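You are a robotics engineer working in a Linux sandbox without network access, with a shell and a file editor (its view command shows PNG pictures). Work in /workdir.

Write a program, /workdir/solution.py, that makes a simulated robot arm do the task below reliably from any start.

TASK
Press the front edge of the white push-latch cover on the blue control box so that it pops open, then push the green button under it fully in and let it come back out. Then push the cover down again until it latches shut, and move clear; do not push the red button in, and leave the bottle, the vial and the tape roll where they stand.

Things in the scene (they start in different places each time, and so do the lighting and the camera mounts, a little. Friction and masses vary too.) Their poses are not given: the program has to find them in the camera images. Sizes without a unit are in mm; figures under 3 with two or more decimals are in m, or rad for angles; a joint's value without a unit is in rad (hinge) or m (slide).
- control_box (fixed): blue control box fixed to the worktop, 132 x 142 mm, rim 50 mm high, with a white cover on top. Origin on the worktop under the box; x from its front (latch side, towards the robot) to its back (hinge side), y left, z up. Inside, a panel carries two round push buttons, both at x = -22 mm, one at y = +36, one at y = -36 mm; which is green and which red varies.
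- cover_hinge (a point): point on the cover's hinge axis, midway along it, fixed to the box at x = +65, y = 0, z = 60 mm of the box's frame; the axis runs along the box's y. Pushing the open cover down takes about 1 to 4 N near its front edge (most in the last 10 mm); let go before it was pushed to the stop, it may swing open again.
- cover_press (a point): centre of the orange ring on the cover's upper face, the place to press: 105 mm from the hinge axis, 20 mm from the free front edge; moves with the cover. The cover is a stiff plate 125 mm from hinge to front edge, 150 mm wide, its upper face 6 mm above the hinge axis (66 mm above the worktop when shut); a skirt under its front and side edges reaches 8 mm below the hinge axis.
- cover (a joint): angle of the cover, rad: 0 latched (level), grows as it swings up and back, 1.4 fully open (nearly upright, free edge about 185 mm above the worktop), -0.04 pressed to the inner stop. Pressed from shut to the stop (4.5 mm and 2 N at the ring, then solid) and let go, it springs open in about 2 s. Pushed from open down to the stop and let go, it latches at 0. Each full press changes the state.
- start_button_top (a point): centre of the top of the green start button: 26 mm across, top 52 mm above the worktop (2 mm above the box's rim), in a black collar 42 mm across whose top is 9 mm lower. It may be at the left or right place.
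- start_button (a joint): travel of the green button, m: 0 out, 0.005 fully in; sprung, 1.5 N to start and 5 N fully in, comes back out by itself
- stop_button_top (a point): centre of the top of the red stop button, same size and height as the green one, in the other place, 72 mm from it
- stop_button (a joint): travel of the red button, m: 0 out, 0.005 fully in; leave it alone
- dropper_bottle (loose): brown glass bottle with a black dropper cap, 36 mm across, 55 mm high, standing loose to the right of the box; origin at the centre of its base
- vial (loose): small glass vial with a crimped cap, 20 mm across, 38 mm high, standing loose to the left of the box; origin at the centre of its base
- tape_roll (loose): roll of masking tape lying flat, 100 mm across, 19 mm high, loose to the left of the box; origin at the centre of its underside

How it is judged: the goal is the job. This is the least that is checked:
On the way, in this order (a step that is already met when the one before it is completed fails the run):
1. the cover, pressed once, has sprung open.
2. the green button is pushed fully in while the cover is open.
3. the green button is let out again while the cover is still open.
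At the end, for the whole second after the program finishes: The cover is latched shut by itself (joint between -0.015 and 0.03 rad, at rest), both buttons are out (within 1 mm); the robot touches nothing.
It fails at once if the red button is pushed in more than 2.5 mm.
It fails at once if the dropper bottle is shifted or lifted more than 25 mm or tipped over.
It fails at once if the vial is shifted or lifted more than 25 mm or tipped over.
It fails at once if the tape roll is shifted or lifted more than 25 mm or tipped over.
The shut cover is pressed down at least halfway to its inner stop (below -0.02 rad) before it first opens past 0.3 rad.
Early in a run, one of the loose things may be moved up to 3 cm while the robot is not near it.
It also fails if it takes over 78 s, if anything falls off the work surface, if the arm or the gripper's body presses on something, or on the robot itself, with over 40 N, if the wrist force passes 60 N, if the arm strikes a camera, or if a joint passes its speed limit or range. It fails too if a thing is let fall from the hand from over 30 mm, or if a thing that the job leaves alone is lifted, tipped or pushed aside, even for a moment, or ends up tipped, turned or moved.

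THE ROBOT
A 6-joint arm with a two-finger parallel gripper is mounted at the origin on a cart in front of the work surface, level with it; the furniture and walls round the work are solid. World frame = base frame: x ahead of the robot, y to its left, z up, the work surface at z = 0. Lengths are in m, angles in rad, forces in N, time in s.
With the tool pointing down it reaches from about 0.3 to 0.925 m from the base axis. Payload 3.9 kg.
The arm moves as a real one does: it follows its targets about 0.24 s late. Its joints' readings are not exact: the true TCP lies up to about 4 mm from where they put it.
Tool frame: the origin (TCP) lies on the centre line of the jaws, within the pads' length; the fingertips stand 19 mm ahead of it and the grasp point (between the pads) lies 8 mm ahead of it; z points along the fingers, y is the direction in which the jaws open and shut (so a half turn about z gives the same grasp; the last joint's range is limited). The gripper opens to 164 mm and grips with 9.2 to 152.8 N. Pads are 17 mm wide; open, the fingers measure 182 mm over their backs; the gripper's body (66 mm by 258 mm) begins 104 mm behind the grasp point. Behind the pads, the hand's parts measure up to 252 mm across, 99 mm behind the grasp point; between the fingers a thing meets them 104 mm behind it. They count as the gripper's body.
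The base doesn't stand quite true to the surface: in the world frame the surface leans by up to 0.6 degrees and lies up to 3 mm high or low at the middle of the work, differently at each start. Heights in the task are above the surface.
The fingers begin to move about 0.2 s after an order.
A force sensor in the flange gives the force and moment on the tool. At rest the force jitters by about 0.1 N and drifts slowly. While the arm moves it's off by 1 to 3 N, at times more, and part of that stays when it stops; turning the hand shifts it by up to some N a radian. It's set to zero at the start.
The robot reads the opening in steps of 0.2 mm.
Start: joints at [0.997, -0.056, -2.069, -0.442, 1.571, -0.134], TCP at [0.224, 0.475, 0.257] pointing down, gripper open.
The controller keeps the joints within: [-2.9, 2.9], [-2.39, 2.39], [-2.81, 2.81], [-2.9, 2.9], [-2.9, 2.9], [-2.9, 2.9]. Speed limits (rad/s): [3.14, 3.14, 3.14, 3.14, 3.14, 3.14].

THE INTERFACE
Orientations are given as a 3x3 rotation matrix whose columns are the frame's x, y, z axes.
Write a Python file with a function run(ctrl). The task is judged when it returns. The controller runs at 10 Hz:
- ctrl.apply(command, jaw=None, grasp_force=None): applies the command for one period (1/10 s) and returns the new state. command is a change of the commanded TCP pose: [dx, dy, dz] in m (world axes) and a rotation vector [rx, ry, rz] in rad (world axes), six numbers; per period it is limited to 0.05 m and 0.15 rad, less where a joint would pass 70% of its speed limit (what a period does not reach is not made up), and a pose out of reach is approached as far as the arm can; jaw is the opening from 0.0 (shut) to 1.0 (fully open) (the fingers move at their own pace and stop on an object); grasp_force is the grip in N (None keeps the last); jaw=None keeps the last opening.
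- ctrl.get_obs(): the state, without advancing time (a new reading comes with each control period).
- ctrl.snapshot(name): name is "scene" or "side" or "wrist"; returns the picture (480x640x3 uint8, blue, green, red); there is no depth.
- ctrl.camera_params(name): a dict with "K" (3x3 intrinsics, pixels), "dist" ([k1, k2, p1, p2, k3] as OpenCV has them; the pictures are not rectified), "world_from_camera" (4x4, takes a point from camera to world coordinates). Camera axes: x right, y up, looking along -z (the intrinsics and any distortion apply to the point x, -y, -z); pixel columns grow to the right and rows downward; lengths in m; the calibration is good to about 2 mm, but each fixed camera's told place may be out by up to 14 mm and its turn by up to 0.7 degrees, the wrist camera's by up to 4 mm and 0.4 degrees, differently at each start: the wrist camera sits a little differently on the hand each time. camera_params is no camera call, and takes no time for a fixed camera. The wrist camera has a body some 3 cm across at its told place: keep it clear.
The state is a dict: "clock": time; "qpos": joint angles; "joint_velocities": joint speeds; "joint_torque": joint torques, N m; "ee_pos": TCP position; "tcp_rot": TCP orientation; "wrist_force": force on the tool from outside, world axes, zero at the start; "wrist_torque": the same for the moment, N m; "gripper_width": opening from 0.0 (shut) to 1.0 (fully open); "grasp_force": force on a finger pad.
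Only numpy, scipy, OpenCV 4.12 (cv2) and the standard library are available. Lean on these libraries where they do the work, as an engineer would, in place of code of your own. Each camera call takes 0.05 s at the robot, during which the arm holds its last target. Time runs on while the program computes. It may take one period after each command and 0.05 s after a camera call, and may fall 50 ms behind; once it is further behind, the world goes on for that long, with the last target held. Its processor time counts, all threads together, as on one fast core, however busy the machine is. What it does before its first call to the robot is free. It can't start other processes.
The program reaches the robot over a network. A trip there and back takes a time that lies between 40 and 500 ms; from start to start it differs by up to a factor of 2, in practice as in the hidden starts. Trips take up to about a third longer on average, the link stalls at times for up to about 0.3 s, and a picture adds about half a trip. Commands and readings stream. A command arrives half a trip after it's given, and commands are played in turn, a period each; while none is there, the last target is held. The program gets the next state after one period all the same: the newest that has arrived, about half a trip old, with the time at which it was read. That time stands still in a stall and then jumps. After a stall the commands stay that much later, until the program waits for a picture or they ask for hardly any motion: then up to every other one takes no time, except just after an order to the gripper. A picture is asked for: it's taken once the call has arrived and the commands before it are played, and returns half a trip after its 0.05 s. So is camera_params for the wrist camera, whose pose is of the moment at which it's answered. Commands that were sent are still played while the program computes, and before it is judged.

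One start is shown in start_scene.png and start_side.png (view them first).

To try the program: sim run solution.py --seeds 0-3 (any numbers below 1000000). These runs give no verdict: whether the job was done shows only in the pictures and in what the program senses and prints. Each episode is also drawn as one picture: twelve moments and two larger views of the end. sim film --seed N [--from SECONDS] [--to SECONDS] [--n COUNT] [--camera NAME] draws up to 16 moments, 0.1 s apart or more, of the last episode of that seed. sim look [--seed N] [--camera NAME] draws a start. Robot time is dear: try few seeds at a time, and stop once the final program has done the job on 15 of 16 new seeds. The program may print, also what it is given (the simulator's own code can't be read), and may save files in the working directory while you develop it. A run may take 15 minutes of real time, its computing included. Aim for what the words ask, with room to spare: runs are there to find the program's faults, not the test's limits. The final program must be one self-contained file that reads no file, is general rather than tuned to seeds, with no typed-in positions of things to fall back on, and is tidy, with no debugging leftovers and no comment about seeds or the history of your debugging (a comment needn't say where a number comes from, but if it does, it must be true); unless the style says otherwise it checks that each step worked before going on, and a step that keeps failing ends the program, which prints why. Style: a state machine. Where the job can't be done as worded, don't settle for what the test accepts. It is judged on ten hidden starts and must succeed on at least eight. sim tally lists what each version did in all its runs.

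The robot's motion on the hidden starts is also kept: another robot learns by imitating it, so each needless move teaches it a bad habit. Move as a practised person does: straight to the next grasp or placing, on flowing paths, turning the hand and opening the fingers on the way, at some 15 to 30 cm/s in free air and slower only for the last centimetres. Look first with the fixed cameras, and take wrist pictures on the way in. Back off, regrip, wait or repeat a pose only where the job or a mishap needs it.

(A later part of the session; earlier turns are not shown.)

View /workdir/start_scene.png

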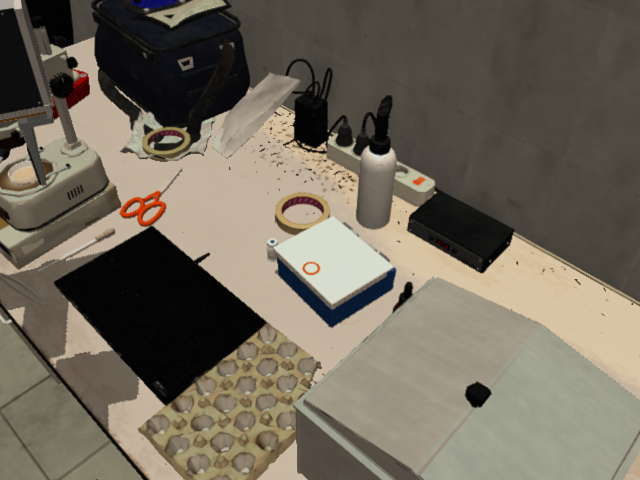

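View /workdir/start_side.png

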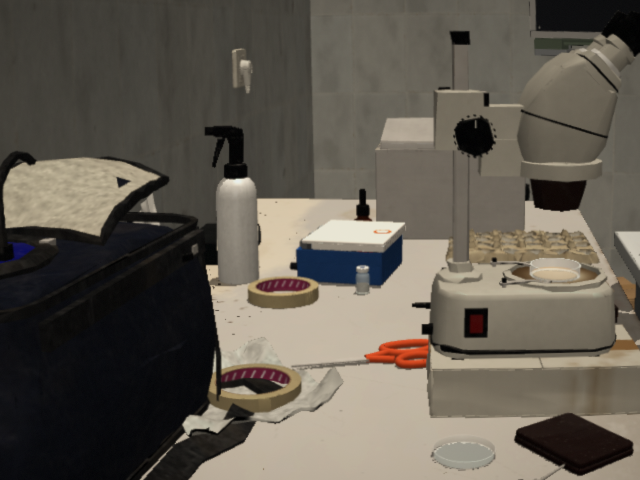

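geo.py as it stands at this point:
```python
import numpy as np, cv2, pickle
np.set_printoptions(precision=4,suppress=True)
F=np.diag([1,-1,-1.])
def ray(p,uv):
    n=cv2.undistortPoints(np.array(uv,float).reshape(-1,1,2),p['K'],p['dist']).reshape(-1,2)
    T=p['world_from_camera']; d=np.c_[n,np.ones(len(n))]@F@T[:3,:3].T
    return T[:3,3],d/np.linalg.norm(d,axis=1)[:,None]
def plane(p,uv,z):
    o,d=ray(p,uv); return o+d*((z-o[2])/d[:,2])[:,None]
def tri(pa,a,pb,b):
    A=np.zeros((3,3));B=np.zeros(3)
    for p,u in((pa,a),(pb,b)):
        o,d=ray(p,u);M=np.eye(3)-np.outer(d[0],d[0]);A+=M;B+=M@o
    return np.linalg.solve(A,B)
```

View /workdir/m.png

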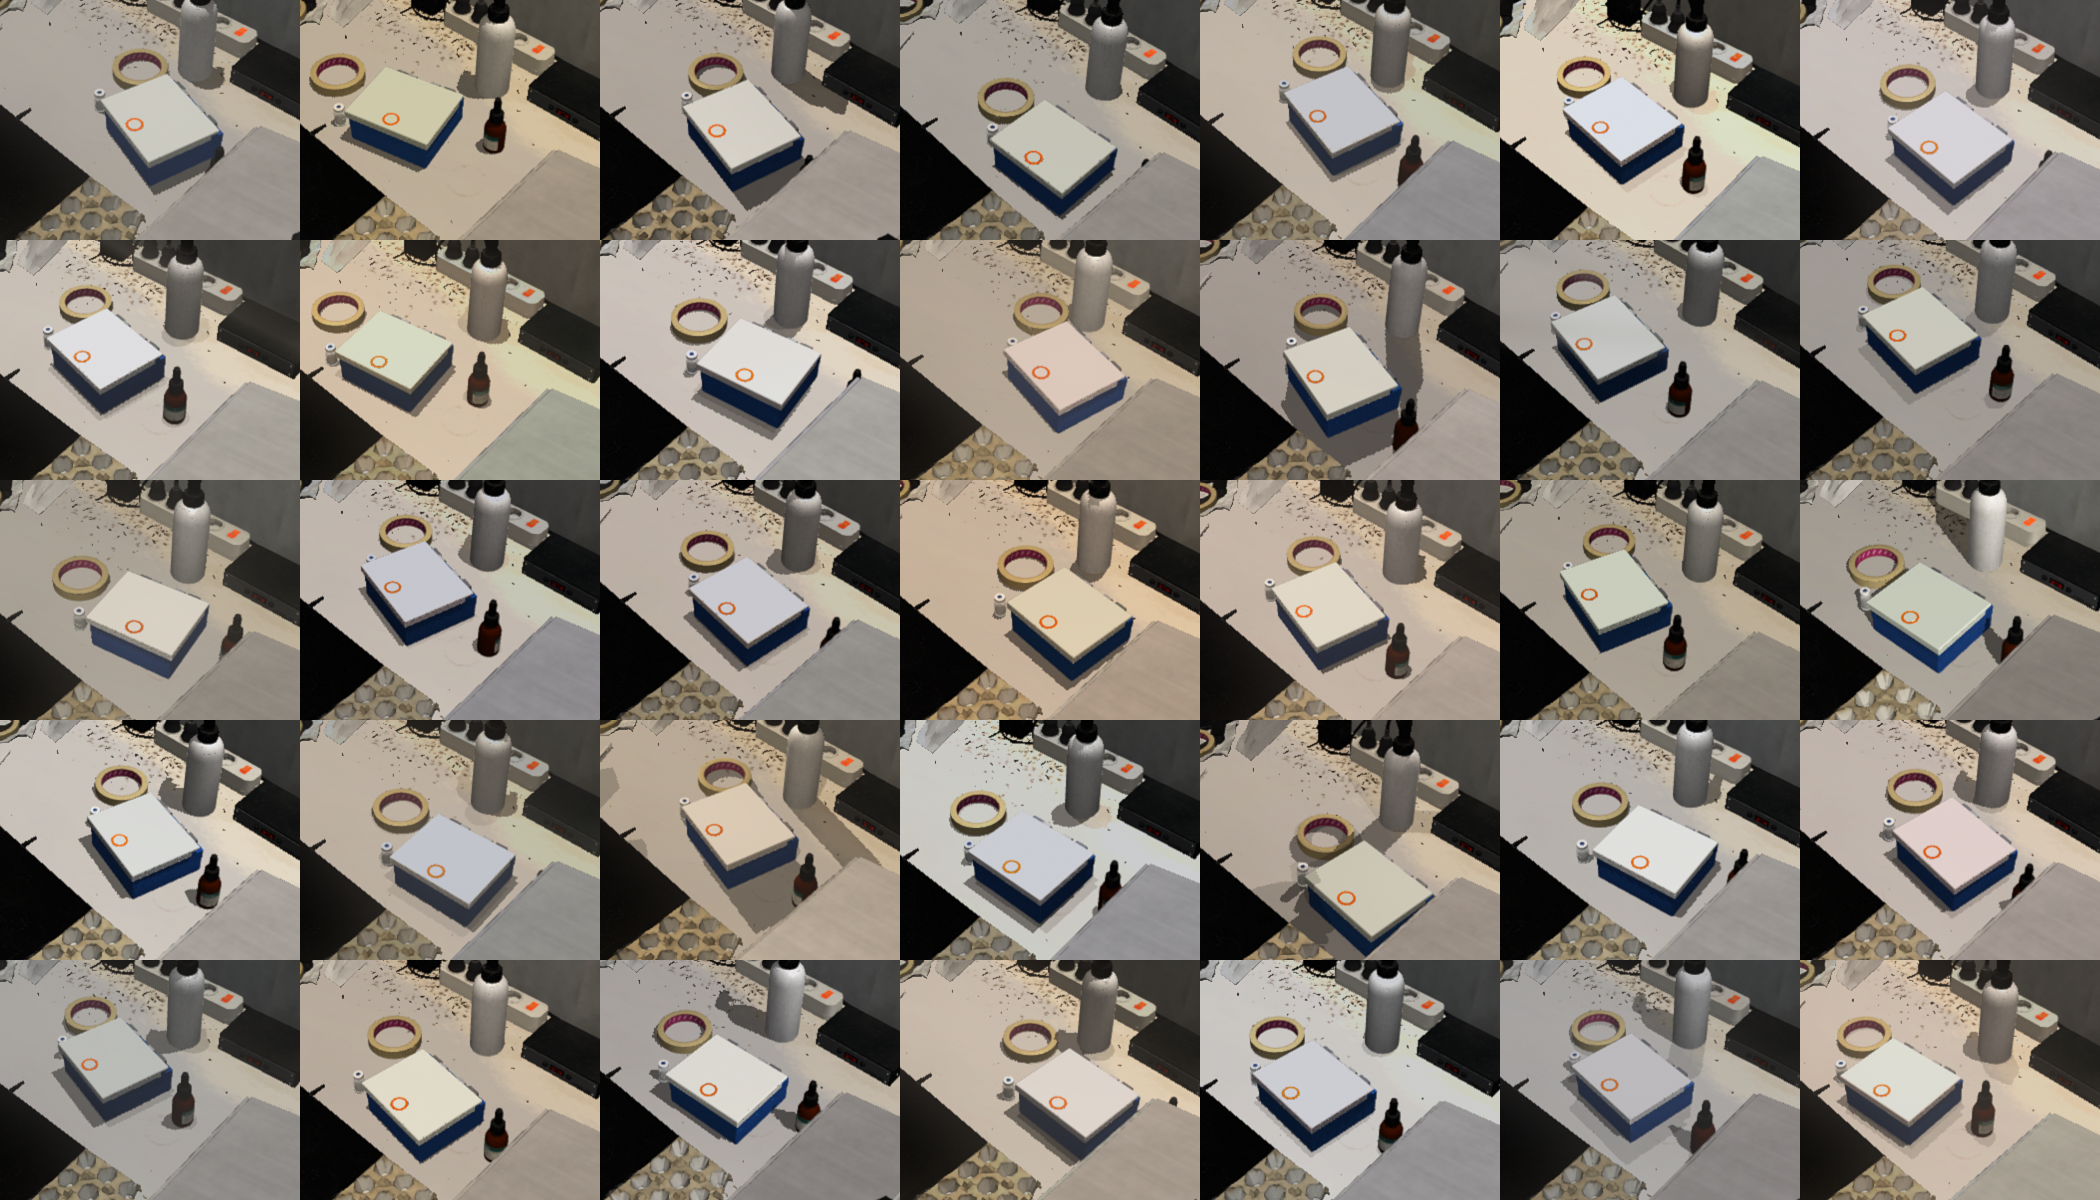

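```bash
cd /workdir; cat > vis.py <<'E'
import numpy as np, cv2
from scipy.ndimage import map_coordinates
FLIP=np.diag([1.,-1.,-1.])
class View:
    def __init__(s,image,params,pose=None):
        s.image=image; s.K=np.asarray(params['K'],float); s.dist=np.asarray(params['dist'],float)
        pose=np.asarray(params['world_from_camera'] if pose is None else pose)
        s.origin=pose[:3,3]; s.axes=pose[:3,:3]@FLIP
    def on_plane(s,px,z):
        n=cv2.undistortPoints(np.asarray(px,float).reshape(-1,1,2),s.K,s.dist).reshape(-1,2)
        r=np.c_[n,np.ones(len(n))]@s.axes.T
        return s.origin+r*((z-s.origin[2])/r[:,2:])
    def pixels(s,P):
        l=(P.reshape(-1,3)-s.origin)@s.axes
        return cv2.projectPoints(l,np.zeros(3),np.zeros(3),s.K,s.dist)[0].reshape(P.shape[:-1]+(2,))
    def colours(s,P):
        px=s.pixels(P).astype(np.float32)
        return cv2.remap(s.image,px,None,cv2.INTER_LINEAR).astype(float)
def rings(v,z=0.066):
    b,g,r=cv2.split(v.image.astype(np.float32))
    mask=((r-b>0.42*r)&(r-g>0.2*r)&(r>70)).astype(np.uint8)
    n,lab,st,_=cv2.connectedComponentsWithStats(cv2.dilate(mask,np.ones((3,3),np.uint8)))
    out=[]
    for i in range(1,n):
        x,y,w,h,a=st[i]
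        if a<40: continue
        rr,cc=np.nonzero((lab[y:y+h,x:x+w]==i)&(mask[y:y+h,x:x+w]>0))
        P=v.on_plane(np.c_[cc+x,rr+y],z)[:,:2]
        sol=np.linalg.lstsq(np.c_[2*P,np.ones(len(P))],(P**2).sum(1),rcond=None)[0]
        d=np.linalg.norm(P-sol[:2],axis=1)
        if 0.008<d.mean()<0.016 and d.std()<0.0025: out.append((np.r_[sol[:2],z],d.mean(),d.std(),len(P)))
    return out
def yawfit(v,ring):
    t=np.linspace(-1,1,14)
    cx=0.0425
    e=[];nr=[]
    for sg in(-1,1):
        e+= [np.c_[cx+sg*.0625+0*t,.068*t], np.c_[cx+.055*t,sg*.075+0*t]]
        nr+=[np.tile([sg,0],(14,1)),np.tile([0,sg],(14,1))]
    e=np.vstack(e);nr=np.vstack(nr)
    yaws=np.radians(np.arange(-60,60.1,1))
    def at(off):
        q=e+off*nr; w=(q[:,0]+1j*q[:,1])[None]*np.exp(1j*yaws)[:,None]
        return v.colours(ring+np.dstack([w.real,w.imag,0*w.real]))
    face=np.median(v.colours(ring+np.array([[[0,0,0],[.003,0,0],[-.003,0,0]]])),axis=1)
    dif=lambda c: np.minimum(np.abs(c-face).sum(-1)/(0.12*face.sum()),1)
    sc=sum(dif(at(o))-dif(at(-o)) for o in(.002,.005)).mean(1)/2
    k=sc.argmax(); return yaws[k],sc[k],sc
E
cat > t1.py <<'E'
from geo import *; from vis import *; import time
D=pickle.load(open('d/p_94051341.pkl','rb')); s0,p=D['scene']
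sift=cv2.SIFT_create(3000,contrastThreshold=.01); k0,d0=sift.detectAndCompute(s0,None)
out=[]
for i in range(40):
    im=cv2.imread(f'looks/s{i}.png'); k,d=sift.detectAndCompute(im,None)
    m=[a for a,b in cv2.BFMatcher().knnMatch(d0,d,k=2) if a.distance<.75*b.distance]
    W=plane(p,[k0[a.queryIdx].pt for a in m],0.0); U=np.array([k[a.trainIdx].pt for a in m])
    ok,rv,tv,inl=cv2.solvePnPRansac(W,U,p['K'],p['dist'],reprojectionError=1.5,iterationsCount=1000)
    R=cv2.Rodrigues(rv)[0];T=np.eye(4);T[:3,:3]=R.T@F;T[:3,3]=-R.T@tv.ravel()
    v=View(im,p,T);t=time.time();rs=rings(v)
    for r in rs:
        y,sc,_=yawfit(v,r[0]); c=r[0][:2]+.04*np.array([np.cos(y),np.sin(y)])
        print(i,len(inl),c,np.round(r[1:],4),round(np.degrees(y)),round(sc,2),round(time.time()-t,3))
        q=np.array([-.02-.075j,.105-.075j,.105+.075j,-.02+.075j])*np.exp(1j*y)
        im=im.copy();cv2.polylines(im,[np.round(v.pixels(r[0]+np.c_[q.real,q.imag,0*q.real])*16).astype(np.int32)],True,(0,0,255),1,16,4)
    out.append(im[130:370,190:490])
cv2.imwrite('m.png',np.vstack([np.hstack(out[7*k:7*k+7]) for k in range(5)]))
E
python3 t1.py
```

View /workdir/m.png

```text
0 1486 [0.5958 0.1624] [ 0.0121  0.0012 92.    ] -18 0.91 0.013
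1 195 [0.5892 0.2661] [  0.0122   0.0014 101.    ] 14 0.89 0.009
2 475 [0.5767 0.1671] [  0.0121   0.0013 100.    ] -15 0.87 0.009
3 391 [0.5681 0.1585] [  0.0121   0.0013 111.    ] 2 0.92 0.008
4 242 [0.6126 0.2007] [ 0.0121  0.0009 70.    ] -16 0.86 0.008
5 245 [0.6049 0.2465] [ 0.0121  0.0009 66.    ] -8 0.88 0.008
6 198 [0.5906 0.1745] [ 0.012  0.001 81.   ] -5 0.87 0.008
7 407 [0.5963 0.2596] [ 0.0121  0.0009 61.    ] -11 0.9 0.008
8 208 [0.581  0.2741] [ 0.0121  0.0011 75.    ] 9 0.84 0.008
8 208 [0.6471 0.0924] [ 0.0097  0.0019 40.    ] -48 0.04 0.014
9 260 [0.6082 0.1662] [ 0.0121  0.0011 89.    ] 9 0.87 0.008
10 206 [0.6121 0.1531] [ 0.0121  0.0012 97.    ] -13 0.87 0.008
11 224 [0.5713 0.2001] [ 0.0121  0.0012 89.    ] -17 0.85 0.008
12 274 [0.5788 0.2665] [ 0.0121  0.001  72.    ] -13 0.77 0.008
13 377 [0.6083 0.2535] [ 0.0121  0.0012 84.    ] -9 0.91 0.009
14 217 [0.6053 0.1754] [ 0.0121  0.0011 86.    ] 11 0.91 0.008
15 182 [0.6476 0.6959] [ 0.0095  0.0022 11.    ] 49 0.01 0.008
15 182 [0.5994 0.2478] [ 0.012   0.0011 70.    ] -17 0.84 0.014
16 288 [0.5919 0.1867] [ 0.0121  0.0011 80.    ] -6 0.91 0.008
17 377 [0.6055 0.1448] [  0.0122   0.0014 114.    ] -6 0.84 0.009
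18 370 [0.5852 0.2332] [ 0.0122  0.0013 94.    ] -15 0.95 0.008
19 252 [0.5861 0.263 ] [ 0.0122  0.0013 81.    ] -17 0.88 0.008
20 118 [0.5806 0.1908] [ 0.0121  0.0012 97.    ] 1 0.81 0.008
21 157 [0.6044 0.2159] [ 0.0121  0.0012 82.    ] -15 0.87 0.008
22 247 [0.5812 0.153 ] [ 0.012   0.0009 77.    ] 5 0.91 0.008
23 381 [0.5997 0.2198] [ 0.012   0.0012 87.    ] -14 0.89 0.008
24 298 [0.5808 0.1838] [ 0.0121  0.001  84.    ] -1 0.74 0.008
25 325 [0.5713 0.1214] [  0.012    0.0012 108.    ] -5 0.77 0.008
26 247 [0.5889 0.1575] [ 0.012  0.001 85.   ] 6 0.92 0.008
27 167 [0.5979 0.1696] [ 0.0121  0.0011 92.    ] -7 0.9 0.008
28 191 [0.609  0.2592] [ 0.0121  0.0011 71.    ] -17 0.88 0.008
29 135 [0.561  0.1943] [ 0.0122  0.0012 97.    ] -9 0.88 0.009
30 130 [0.5732 0.1775] [ 0.012   0.0011 86.    ] 2 0.83 0.008
31 267 [0.6078 0.1311] [ 0.0119  0.0012 88.    ] -2 0.84 0.008
32 250 [0.5729 0.2099] [ 0.0122  0.001  74.    ] -7 0.85 0.008
33 172 [0.5899 0.2031] [ 0.012   0.0009 70.    ] -10 0.82 0.008
34 289 [0.6653 0.686 ] [ 0.0093  0.002  13.    ] 47 0.02 0.009
34 289 [0.5658 0.2551] [ 0.012   0.0011 74.    ] 4 0.93 0.014
34 289 [0.6393 0.0803] [ 0.0094  0.0022 61.    ] -46 0.08 0.019
35 326 [0.4721 0.9256] [0.0137 0.0018 8.    ] -33 0.04 0.008
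35 326 [0.5804 0.1927] [  0.012    0.0013 108.    ] 15 0.91 0.014
36 457 [0.5733 0.1819] [ 0.012  0.001 78.   ] -5 0.91 0.008
37 368 [0.5994 0.2229] [ 0.0121  0.001  63.    ] 6 0.91 0.009
38 320 [0.5889 0.1609] [ 0.012   0.0011 93.    ] 4 0.83 0.008
39 316 [0.5896 0.2034] [ 0.012  0.001 73.   ] -8 0.92 0.008
```

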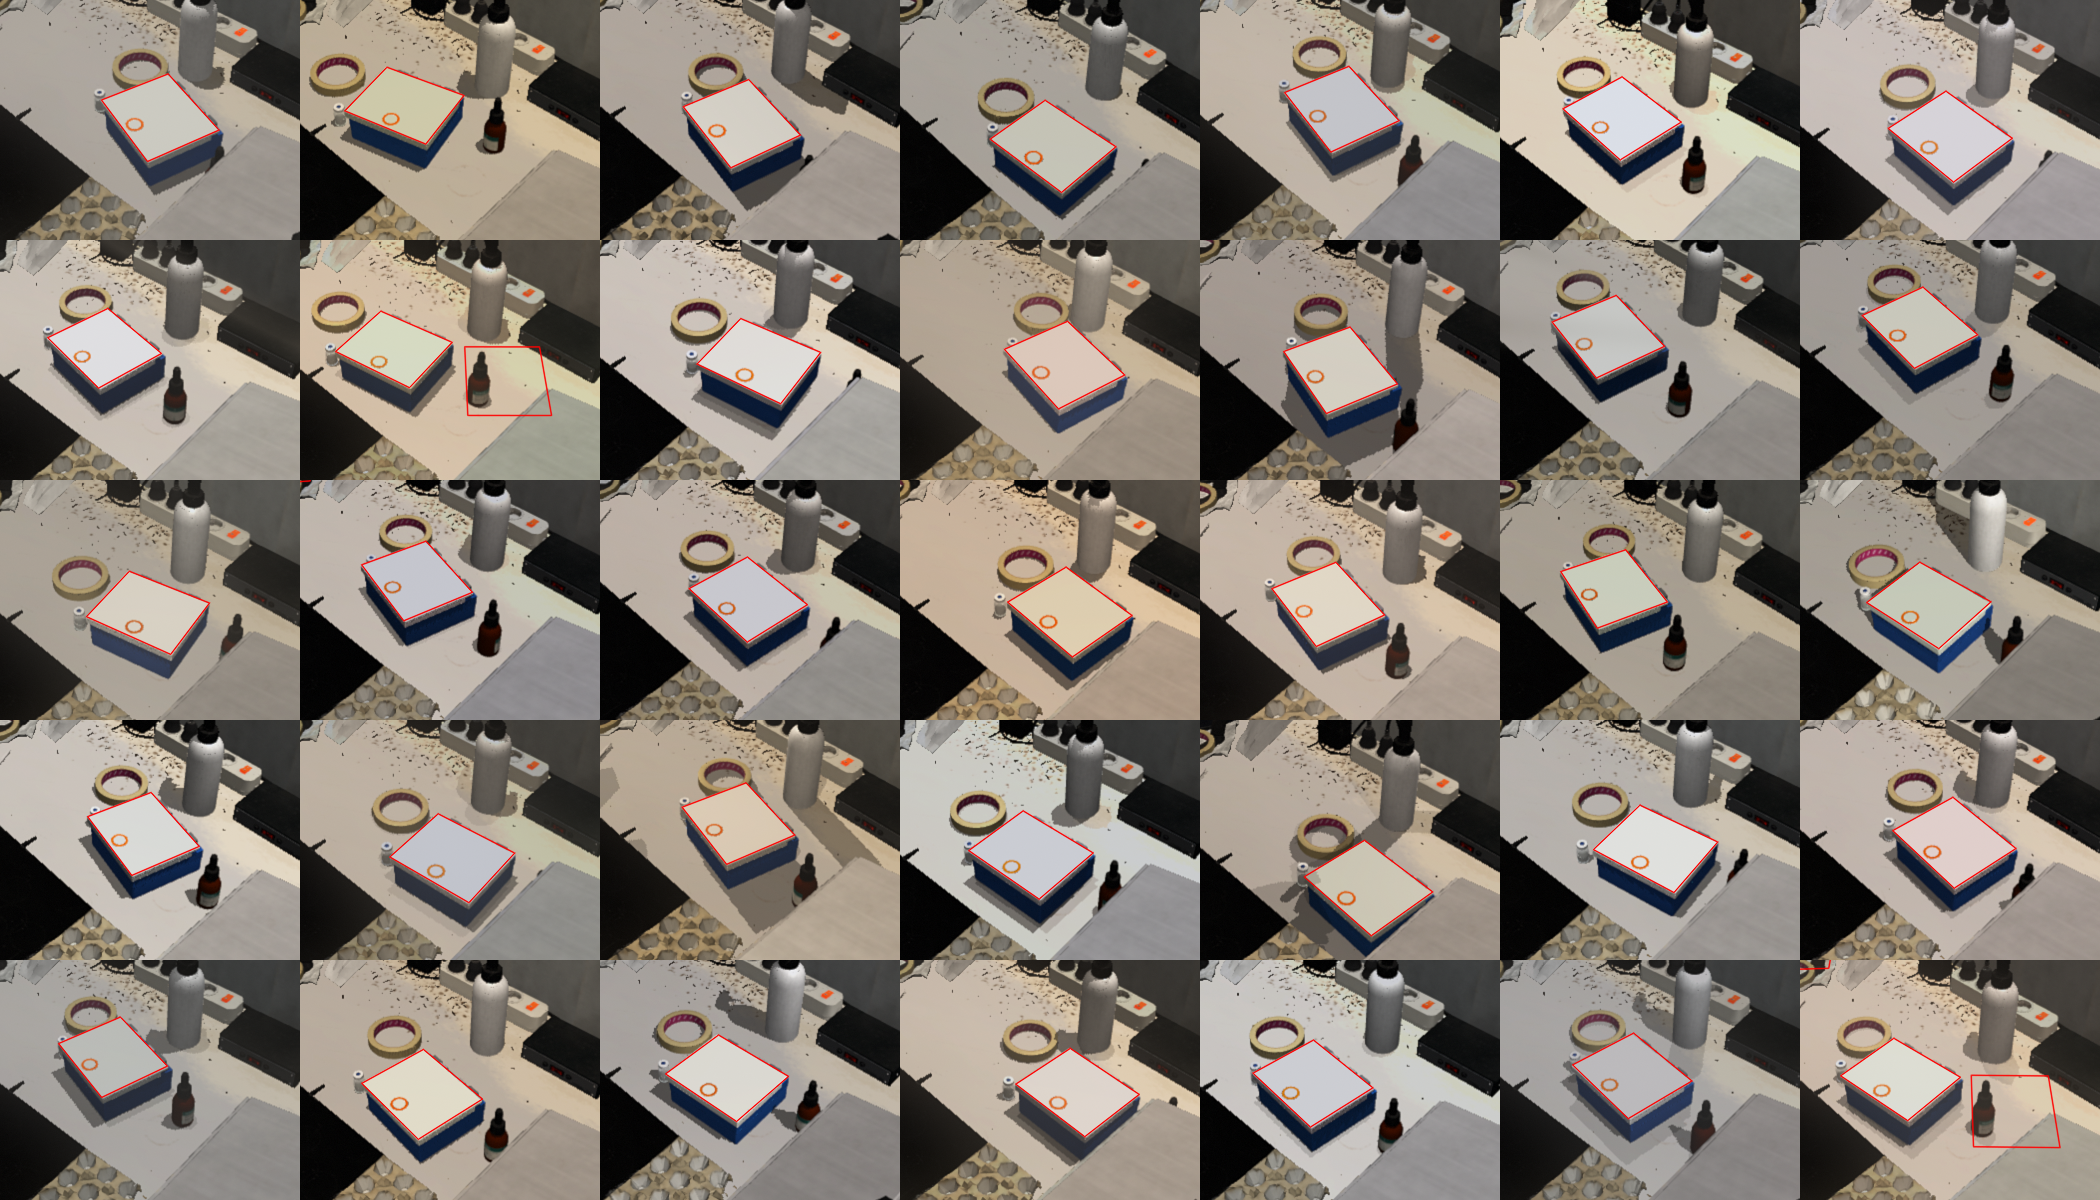

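```bash
cd /workdir; cat vis.py > e1.py; cat >> e1.py <<'E'
import pickle
from scipy.spatial.transform import Rotation as Rot
TIP=np.array([0,0,.019])
def hand(yaw,lean): return Rot.from_euler('ZX',[yaw,np.pi-lean]).as_matrix()
def run(ctrl):
    o=ctrl.get_obs(); L=[];P=[]
    v=View(ctrl.snapshot('scene'),ctrl.camera_params('scene'))
    sc,yaw,ring=max([(yawfit(v,r[0])[1],yawfit(v,r[0])[0],r[0]) for r in rings(v)],key=lambda a:a[0])
    print(ring,yaw,sc)
    S=dict(p=o['ee_pos'].copy(),R=o['tcp_rot'].copy(),o=o)
    def step(t,R):
        p=t-R@TIP
        S['o']=ctrl.apply(np.r_[p-S['p'],Rot.from_matrix(R@S['R'].T).as_rotvec()],jaw=0.)
        S['p']=p;S['R']=R;L.append((t.copy(),S['o']));return S['o']
    def move(t,R,n):
        t0=S['p']+S['R']@TIP;R0=S['R'];w=Rot.from_matrix(R@R0.T).as_rotvec()
        for k in range(1,n+1):
            s=k/n;s=s*s*(3-2*s);step(t0+s*(t-t0),Rot.from_rotvec(s*w).as_matrix()@R0)
    def pic(n='wrist'):
        im=ctrl.snapshot(n);a=ctrl.get_obs();p=ctrl.camera_params(n);P.append((n,im,a,p,ctrl.get_obs()));return View(im,p)
    R=hand(yaw,np.radians(15));ex=np.array([np.cos(yaw),np.sin(yaw),0]);ez=np.array([0,0,1.])
    move(ring+.06*ez-.025*ex,R,24);pic();move(ring+.06*ez-.025*ex,R,4);w=pic()
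    rs=rings(w);print(rs)
    if rs: ring=min(rs,key=lambda r:np.linalg.norm(r[0]-ring))[0]
    t=ring+.013*ez;move(t,R,8);move(t,R,5);f0=S['o']['wrist_force'][2]
    while S['o']['wrist_force'][2]-f0<6 and t[2]>.05:
        t=t-.0003*ez;step(t,R)
    move(t,R,8);pic()
    move(t+.02*ez,R,3);move(t+.045*ez-.045*ex,R,5)
    for k in range(4): pic();move(t+.045*ez-.045*ex,R,2)
    pic('scene');pic('side')
    pickle.dump((L,P,ring,yaw),open('d/e1.pkl','wb'))
E
sim run e1.py --seeds 25; cat > a1.py <<'E'
from geo import *
L,P,ring,yaw=pickle.load(open('d/e1.pkl','rb'))
for t,o in L: print(round(o['clock'],2),t*1000,np.round((o['ee_pos']+o['tcp_rot'][:,2]*.019)*1000,2),np.round(o['wrist_force'],2))
for n,im,a,p,b in P:
  for o in a,b:
    T=np.eye(4);T[:3,:3]=o['tcp_rot'];T[:3,3]=o['ee_pos']
    if n=='wrist':print(o['clock'],o['ee_pos'],(np.linalg.inv(T)@p['world_from_camera'])[:3,3])
I=[p[1] for p in P]
cv2.imwrite('m.png',np.vstack([np.hstack(I[3*k:3*k+3]) for k in range(3)]))
E
python3 a1.py
```

View /workdir/m.png

```text
seed 25: ran (17.97 s)
  peaks (forces smoothed over 0.04 s; joint_speed as a share of its limit): {'wrist_N': 41.33, 'joint_speed': 0.16}
  printed:
    [0.52020982 0.1092841  0.066     ] -0.08726646259971647 0.5290655690352397
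    [(array([0.65552588, 0.25781802, 0.066     ]), np.float64(0.01321683305629492), np.float64(0.0008290557374362503), 58), (array([0.53098038, 0.12449347, 0.066     ]), np.float64(0.011966416134456618), np.float64(0.0010387729222273766), 511)]
seed 25 drawn, picture: /workdir/pics/film_2_25.png
1 run
0.33 [224.8208 473.0646 237.633 ] [223.46 474.92 238.23] [ 0.22 -0.21  0.  ]
0.44 [228.7934 467.7539 235.9935] [223.46 474.93 238.24] [ 0.13  0.11 -0.09]
0.53 [235.1258 459.2883 233.38  ] [223.46 474.93 238.24] [0.13 0.1  0.11]
0.64 [243.5821 447.9833 229.89  ] [223.52 474.89 238.24] [-0.06  0.26  0.09]
0.73 [253.9263 434.1544 225.6207] [224.6  474.11 238.36] [-0.45  0.65  1.32]
0.84 [265.9225 418.1172 220.6697] [227.82 469.85 237.06] [-1.24  0.44  0.93]
0.94 [279.3346 400.1869 215.1343] [232.93 462.93 234.84] [-1.05  0.38  0.32]
1.04 [293.9266 380.6793 209.112 ] [240.19 453.31 231.81] [-0.4   0.9   1.17]
1.14 [309.4627 359.9097 202.7   ] [249.44 441.16 228.04] [-0.92  0.81  0.73]
1.23 [325.7067 338.1936 195.9959] [258.5  429.23 224.32] [-0.97  0.7   0.47]
1.29 [342.4226 315.8465 189.0969] [266.53 418.68 221.05] [-1.18  0.97  1.03]
1.43 [359.3746 293.184  182.1006] [285.61 393.59 213.25] [-1.2   0.44 -0.37]
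1.52 [376.3266 270.5214 175.1042] [299.16 375.73 207.7 ] [-1.29  1.45  0.92]
1.61 [393.0425 248.1744 168.2053] [312.1  358.61 202.39] [-0.66  0.94  0.69]
1.73 [409.2865 226.4583 161.5011] [332.47 331.84 194.68] [-0.28  0.62  1.54]
1.82 [424.8225 205.6887 155.0892] [346.33 313.44 189.08] [-1.06  0.46  0.35]
1.93 [439.4146 186.181  149.0668] [365.88 287.35 181.03] [0.32 1.45 1.73]
2.02 [452.8267 168.2508 143.5314] [381.19 266.9  174.74] [0.72 0.12 1.22]
2.12 [464.8229 152.2135 138.5804] [397.56 244.91 168.  ] [0.48 1.2  0.  ]
2.22 [475.1671 138.3846 134.3112] [412.09 225.34 162.  ] [-0.25  0.9  -0.14]
2.33 [483.6234 127.0796 130.8211] [428.84 201.26 154.01] [ 0.43  0.39 -0.1 ]
2.43 [489.9558 118.6141 128.2077] [442.38 182.22 147.9 ] [-0.26  0.17  0.08]
2.52 [493.9283 113.3033 126.5681] [454.04 166.35 143.06] [-0.25 -0.03 -0.1 ]
2.64 [495.305 111.463 126.   ] [467.11 148.53 137.63] [-0.36  0.04 -0.23]
3.29 [495.305 111.463 126.   ] [495.07 112.08 126.44] [-0.87  0.74  0.13]
3.38 [495.305 111.463 126.   ] [495.25 111.87 126.39] [-0.66  1.03  0.24]
3.48 [495.305 111.463 126.   ] [495.33 111.75 126.35] [-0.93  1.15  0.31]
3.59 [495.305 111.463 126.   ] [495.37 111.68 126.32] [-0.49  1.48  0.02]
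4.28 [496.8379 112.0229 123.9805] [495.41 111.59 126.3 ] [-0.89  1.44  0.05]
4.37 [500.8792 113.499  118.6562] [495.4  111.59 126.3 ] [-0.86  1.44  0.2 ]
4.47 [506.5929 115.5859 111.1289] [495.43 111.6  126.25] [-0.95  1.31  0.22]
4.57 [513.1427 117.9782 102.5   ] [495.98 111.73 125.66] [-0.85  1.21  0.3 ]
4.65 [519.6924 120.3705  93.8711] [497.19 112.01 124.26] [-1.22  1.13  0.89]
4.78 [525.4061 122.4575  86.3438] [501.5  113.19 118.83] [-0.82  1.28  0.89]
4.88 [529.4474 123.9336  81.0195] [505.95 114.82 112.95] [-0.85  0.43  1.15]
4.97 [530.9804 124.4935  79.    ] [511.66 117.   105.34] [-0.98  1.11  1.08]
5.08 [530.9804 124.4935  79.    ] [517.58 119.28  97.39] [-0.65  0.7   0.23]
5.17 [530.9804 124.4935  79.    ] [522.52 121.17  90.73] [-0.6   1.02  0.61]
5.28 [530.9804 124.4935  79.    ] [526.89 122.83  84.77] [0.03 1.07 0.48]
5.38 [530.9804 124.4935  79.    ] [529.19 123.71  81.68] [ 0.22  0.99 -0.25]
5.45 [530.9804 124.4935  79.    ] [530.12 124.1   80.58] [ 0.04  1.12 -0.31]
5.54 [530.9804 124.4935  78.7   ] [530.7  124.38  79.96] [-0.2   1.05  0.22]
5.67 [530.9804 124.4935  78.4   ] [531.   124.53  79.61] [-0.18  0.87  0.11]
5.72 [530.9804 124.4935  78.1   ] [531.06 124.56  79.53] [-0.19  0.87  0.42]
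5.88 [530.9804 124.4935  77.8   ] [531.11 124.61  79.37] [-0.29  1.03  0.53]
5.97 [530.9804 124.4935  77.5   ] [531.19 124.63  79.24] [-0.36  1.21  0.4 ]
6.08 [530.9804 124.4935  77.2   ] [531.34 124.67  79.03] [-0.5   1.43  0.17]
6.17 [530.9804 124.4935  76.9   ] [531.46 124.71  78.86] [-0.41  1.11  0.5 ]
6.26 [530.9804 124.4935  76.6   ] [531.59 124.74  78.7 ] [-0.57  1.08  0.59]
6.35 [530.9804 124.4935  76.3   ] [531.73 124.79  78.54] [-0.57  1.05  0.53]
6.47 [530.9804 124.4935  76.    ] [531.64 124.75  78.11] [-0.61  0.83  0.56]
6.58 [530.9804 124.4935  75.7   ] [531.39 124.72  77.6 ] [-0.42  0.58  0.34]
6.67 [530.9804 124.4935  75.4   ] [531.26 124.67  77.23] [-0.46  0.53  0.44]
6.78 [530.9804 124.4935  75.1   ] [531.19 124.65  76.86] [-0.74  0.87  0.35]
6.88 [530.9804 124.4935  74.8   ] [531.14 124.64  76.54] [-0.59  1.02  0.53]
6.94 [530.9804 124.4935  74.5   ] [531.13 124.63  76.34] [-0.65  0.92  0.59]
7.07 [530.9804 124.4935  74.2   ] [531.1  124.62  75.94] [-0.43  0.55  0.6 ]
7.12 [530.9804 124.4935  73.9   ] [531.1  124.62  75.77] [-0.7   1.06  0.6 ]
7.22 [530.9804 124.4935  73.6   ] [531.1  124.62  75.47] [-0.08  1.09  1.15]
7.22 [530.9804 124.4935  73.3   ] [531.1  124.62  75.47] [-0.08  1.09  1.15]
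7.47 [530.9804 124.4935  73.    ] [531.09 124.62  74.71] [-0.49  1.22  0.9 ]
7.58 [530.9804 124.4935  72.7   ] [531.07 124.62  74.43] [-0.56  1.27  0.97]
7.64 [530.9804 124.4935  72.4   ] [531.08 124.62  74.32] [-0.28  1.22  0.96]
7.73 [530.9804 124.4935  72.1   ] [531.08 124.61  74.12] [-0.48  1.36  0.79]
7.88 [530.9804 124.4935  71.8   ] [531.08 124.62  73.73] [-0.25  1.27  0.99]
7.97 [530.9804 124.4935  71.5   ] [531.08 124.62  73.5 ] [-0.32  1.17  0.98]
8.06 [530.9804 124.4935  71.2   ] [531.08 124.62  73.22] [-0.18  1.27  0.89]
8.18 [530.9804 124.4935  70.9   ] [531.09 124.63  72.87] [-0.56  1.2   0.77]
8.28 [530.9804 124.4935  70.6   ] [531.09 124.62  72.59] [-0.01  1.3   0.97]
8.28 [530.9804 124.4935  70.3   ] [531.08 124.62  72.56] [-0.11  1.22  0.93]
8.28 [530.9804 124.4935  70.    ] [531.08 124.62  72.56] [-0.11  1.22  0.93]
8.56 [530.9804 124.4935  69.7   ] [531.09 124.63  71.74] [-0.31  1.34  0.39]
8.68 [530.9804 124.4935  69.4   ] [531.08 124.62  71.38] [-0.29  1.43  0.71]
8.77 [530.9804 124.4935  69.1   ] [531.09 124.62  71.12] [-0.01  1.22  0.65]
8.88 [530.9804 124.4935  68.8   ] [531.07 124.62  70.79] [-0.16  1.12  0.52]
8.97 [530.9804 124.4935  68.5   ] [531.08 124.62  70.53] [-0.05  0.69  0.59]
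9.07 [530.9804 124.4935  68.2   ] [531.09 124.62  70.21] [0.04 0.84 0.93]
9.18 [530.9804 124.4935  67.9   ] [531.14 124.64  69.97] [-1.21  0.55  2.82]
9.28 [530.9804 124.4935  67.6   ] [531.12 124.62  69.68] [-0.95  0.92  2.24]
9.38 [530.9804 124.4935  67.3   ] [531.09 124.63  69.35] [-1.03  1.06  2.55]
9.47 [530.9804 124.4935  67.    ] [531.08 124.62  69.03] [-1.25  1.12  2.4 ]
9.57 [530.9804 124.4935  66.7   ] [531.07 124.62  68.71] [-1.67  1.1   2.39]
9.64 [530.9804 124.4935  66.4   ] [531.07 124.62  68.5 ] [-1.86  0.88  2.54]
9.78 [530.9804 124.4935  66.1   ] [531.05 124.62  68.06] [-1.57  0.89  2.38]
9.88 [530.9804 124.4935  65.8   ] [531.04 124.62  67.78] [-1.82  0.74  2.47]
9.97 [530.9804 124.4935  65.5   ] [531.04 124.62  67.47] [-1.79  1.04  2.51]
10.07 [530.9804 124.4935  65.2   ] [531.05 124.63  67.19] [-1.91  1.11  2.38]
10.18 [530.9804 124.4935  64.9   ] [531.04 124.62  66.85] [-2.31  0.7   2.55]
10.28 [530.9804 124.4935  64.6   ] [531.03 124.62  66.55] [-2.22  1.22  2.51]
10.38 [530.9804 124.4935  64.3   ] [531.04 124.62  66.26] [-2.24  0.82  2.41]
10.48 [530.9804 124.4935  64.    ] [531.04 124.61  65.95] [-2.6   0.89  2.46]
10.58 [530.9804 124.4935  63.7   ] [531.04 124.62  65.65] [-2.59  0.83  2.21]
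10.68 [530.9804 124.4935  63.4   ] [531.05 124.62  65.36] [-3.8   0.76  3.39]
10.78 [530.9804 124.4935  63.1   ] [531.09 124.63  65.2 ] [-6.42  0.74  7.67]
10.86 [530.9804 124.4935  63.1   ] [531.13 124.64  65.08] [-9.09  0.84 11.94]
10.93 [530.9804 124.4935  63.1   ] [531.15 124.67  64.98] [-11.33   0.11  15.1 ]
11.08 [530.9804 124.4935  63.1   ] [531.23 124.68  64.82] [-16.46  -0.42  22.37]
11.16 [530.9804 124.4935  63.1   ] [531.27 124.68  64.75] [-19.03  -0.18  26.5 ]
11.28 [530.9804 124.4935  63.1   ] [531.32 124.69  64.66] [-22.43  -0.19  31.3 ]
11.38 [530.9804 124.4935  63.1   ] [531.33 124.69  64.62] [-23.73  -0.46  33.36]
11.48 [530.9804 124.4935  63.1   ] [531.33 124.69  64.61] [-24.15  -0.58  33.66]
11.58 [530.9804 124.4935  63.1   ] [531.34 124.7   64.61] [-24.56  -0.55  34.  ]
12.22 [530.9804 124.4935  68.2852] [531.34 124.7   64.6 ] [-24.41  -0.59  33.94]
12.34 [530.9804 124.4935  77.9148] [531.34 124.7   64.61] [-24.72  -0.63  33.89]
12.41 [530.9804 124.4935  83.1   ] [531.34 124.7   64.6 ] [-24.47  -0.75  34.22]
12.51 [526.3182 124.9014  85.7   ] [531.05 124.63  65.02] [-7.3   0.82 14.18]
12.64 [515.2007 125.874   91.9   ] [530.26 124.6   69.19] [0.23 0.96 0.18]
12.71 [501.9313 127.0349  99.3   ] [530.51 124.66  73.36] [ 0.47 -0.12  1.19]
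12.83 [490.8138 128.0076 105.5   ] [529.71 124.62  80.5 ] [ 1.31  0.21 -0.37]
12.88 [486.1516 128.4155 108.1   ] [528.45 124.85  83.42] [2.37 0.3  1.55]
13.57 [486.1516 128.4155 108.1   ] [486.82 128.49 108.08] [-0.18  1.07  0.14]
13.66 [486.1516 128.4155 108.1   ] [486.53 128.5  108.19] [0.12 1.25 0.19]
14.28 [486.1516 128.4155 108.1   ] [486.25 128.54 108.39] [-0.39  1.06  0.18]
14.4 [486.1516 128.4155 108.1   ] [486.25 128.54 108.4 ] [-0.14  0.89  0.12]
15.05 [486.1516 128.4155 108.1   ] [486.25 128.55 108.4 ] [-0.15  1.5   0.22]
15.14 [486.1516 128.4155 108.1   ] [486.25 128.54 108.39] [-0.35  1.21 -0.27]
15.78 [486.1516 128.4155 108.1   ] [486.25 128.54 108.4 ] [-0.26  1.19  0.24]
15.92 [486.1516 128.4155 108.1   ] [486.25 128.54 108.4 ] [-0.43  1.17  0.19]
2.9833 [0.4917 0.1218 0.1463] [ 0.0822  0.0137 -0.2118]
3.2 [0.4951 0.1174 0.1449] [ 0.0782  0.0095 -0.2143]
3.9667 [0.4958 0.1165 0.1447] [ 0.0782  0.0094 -0.2143]
4.1667 [0.4958 0.1165 0.1446] [ 0.0782  0.0095 -0.2143]
11.95 [0.5317 0.1296 0.083 ] [ 0.0782  0.0094 -0.2143]
12.1417 [0.5317 0.1296 0.083 ] [ 0.0782  0.0094 -0.2143]
13.2833 [0.4936 0.1331 0.1234] [ 0.0729  0.0102 -0.2168]
13.4667 [0.4882 0.1334 0.1261] [ 0.0783  0.0094 -0.2142]
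14.0083 [0.4867 0.1334 0.1267] [ 0.0782  0.0094 -0.2143]
14.2 [0.4867 0.1334 0.1267] [ 0.0782  0.0094 -0.2143]
14.725 [0.4867 0.1334 0.1267] [ 0.0782  0.0094 -0.2143]
14.9417 [0.4867 0.1334 0.1267] [ 0.0782  0.0094 -0.2143]
15.475 [0.4867 0.1335 0.1267] [ 0.0782  0.0095 -0.2143]
15.6917 [0.4867 0.1334 0.1267] [ 0.0782  0.0094 -0.2143]
```

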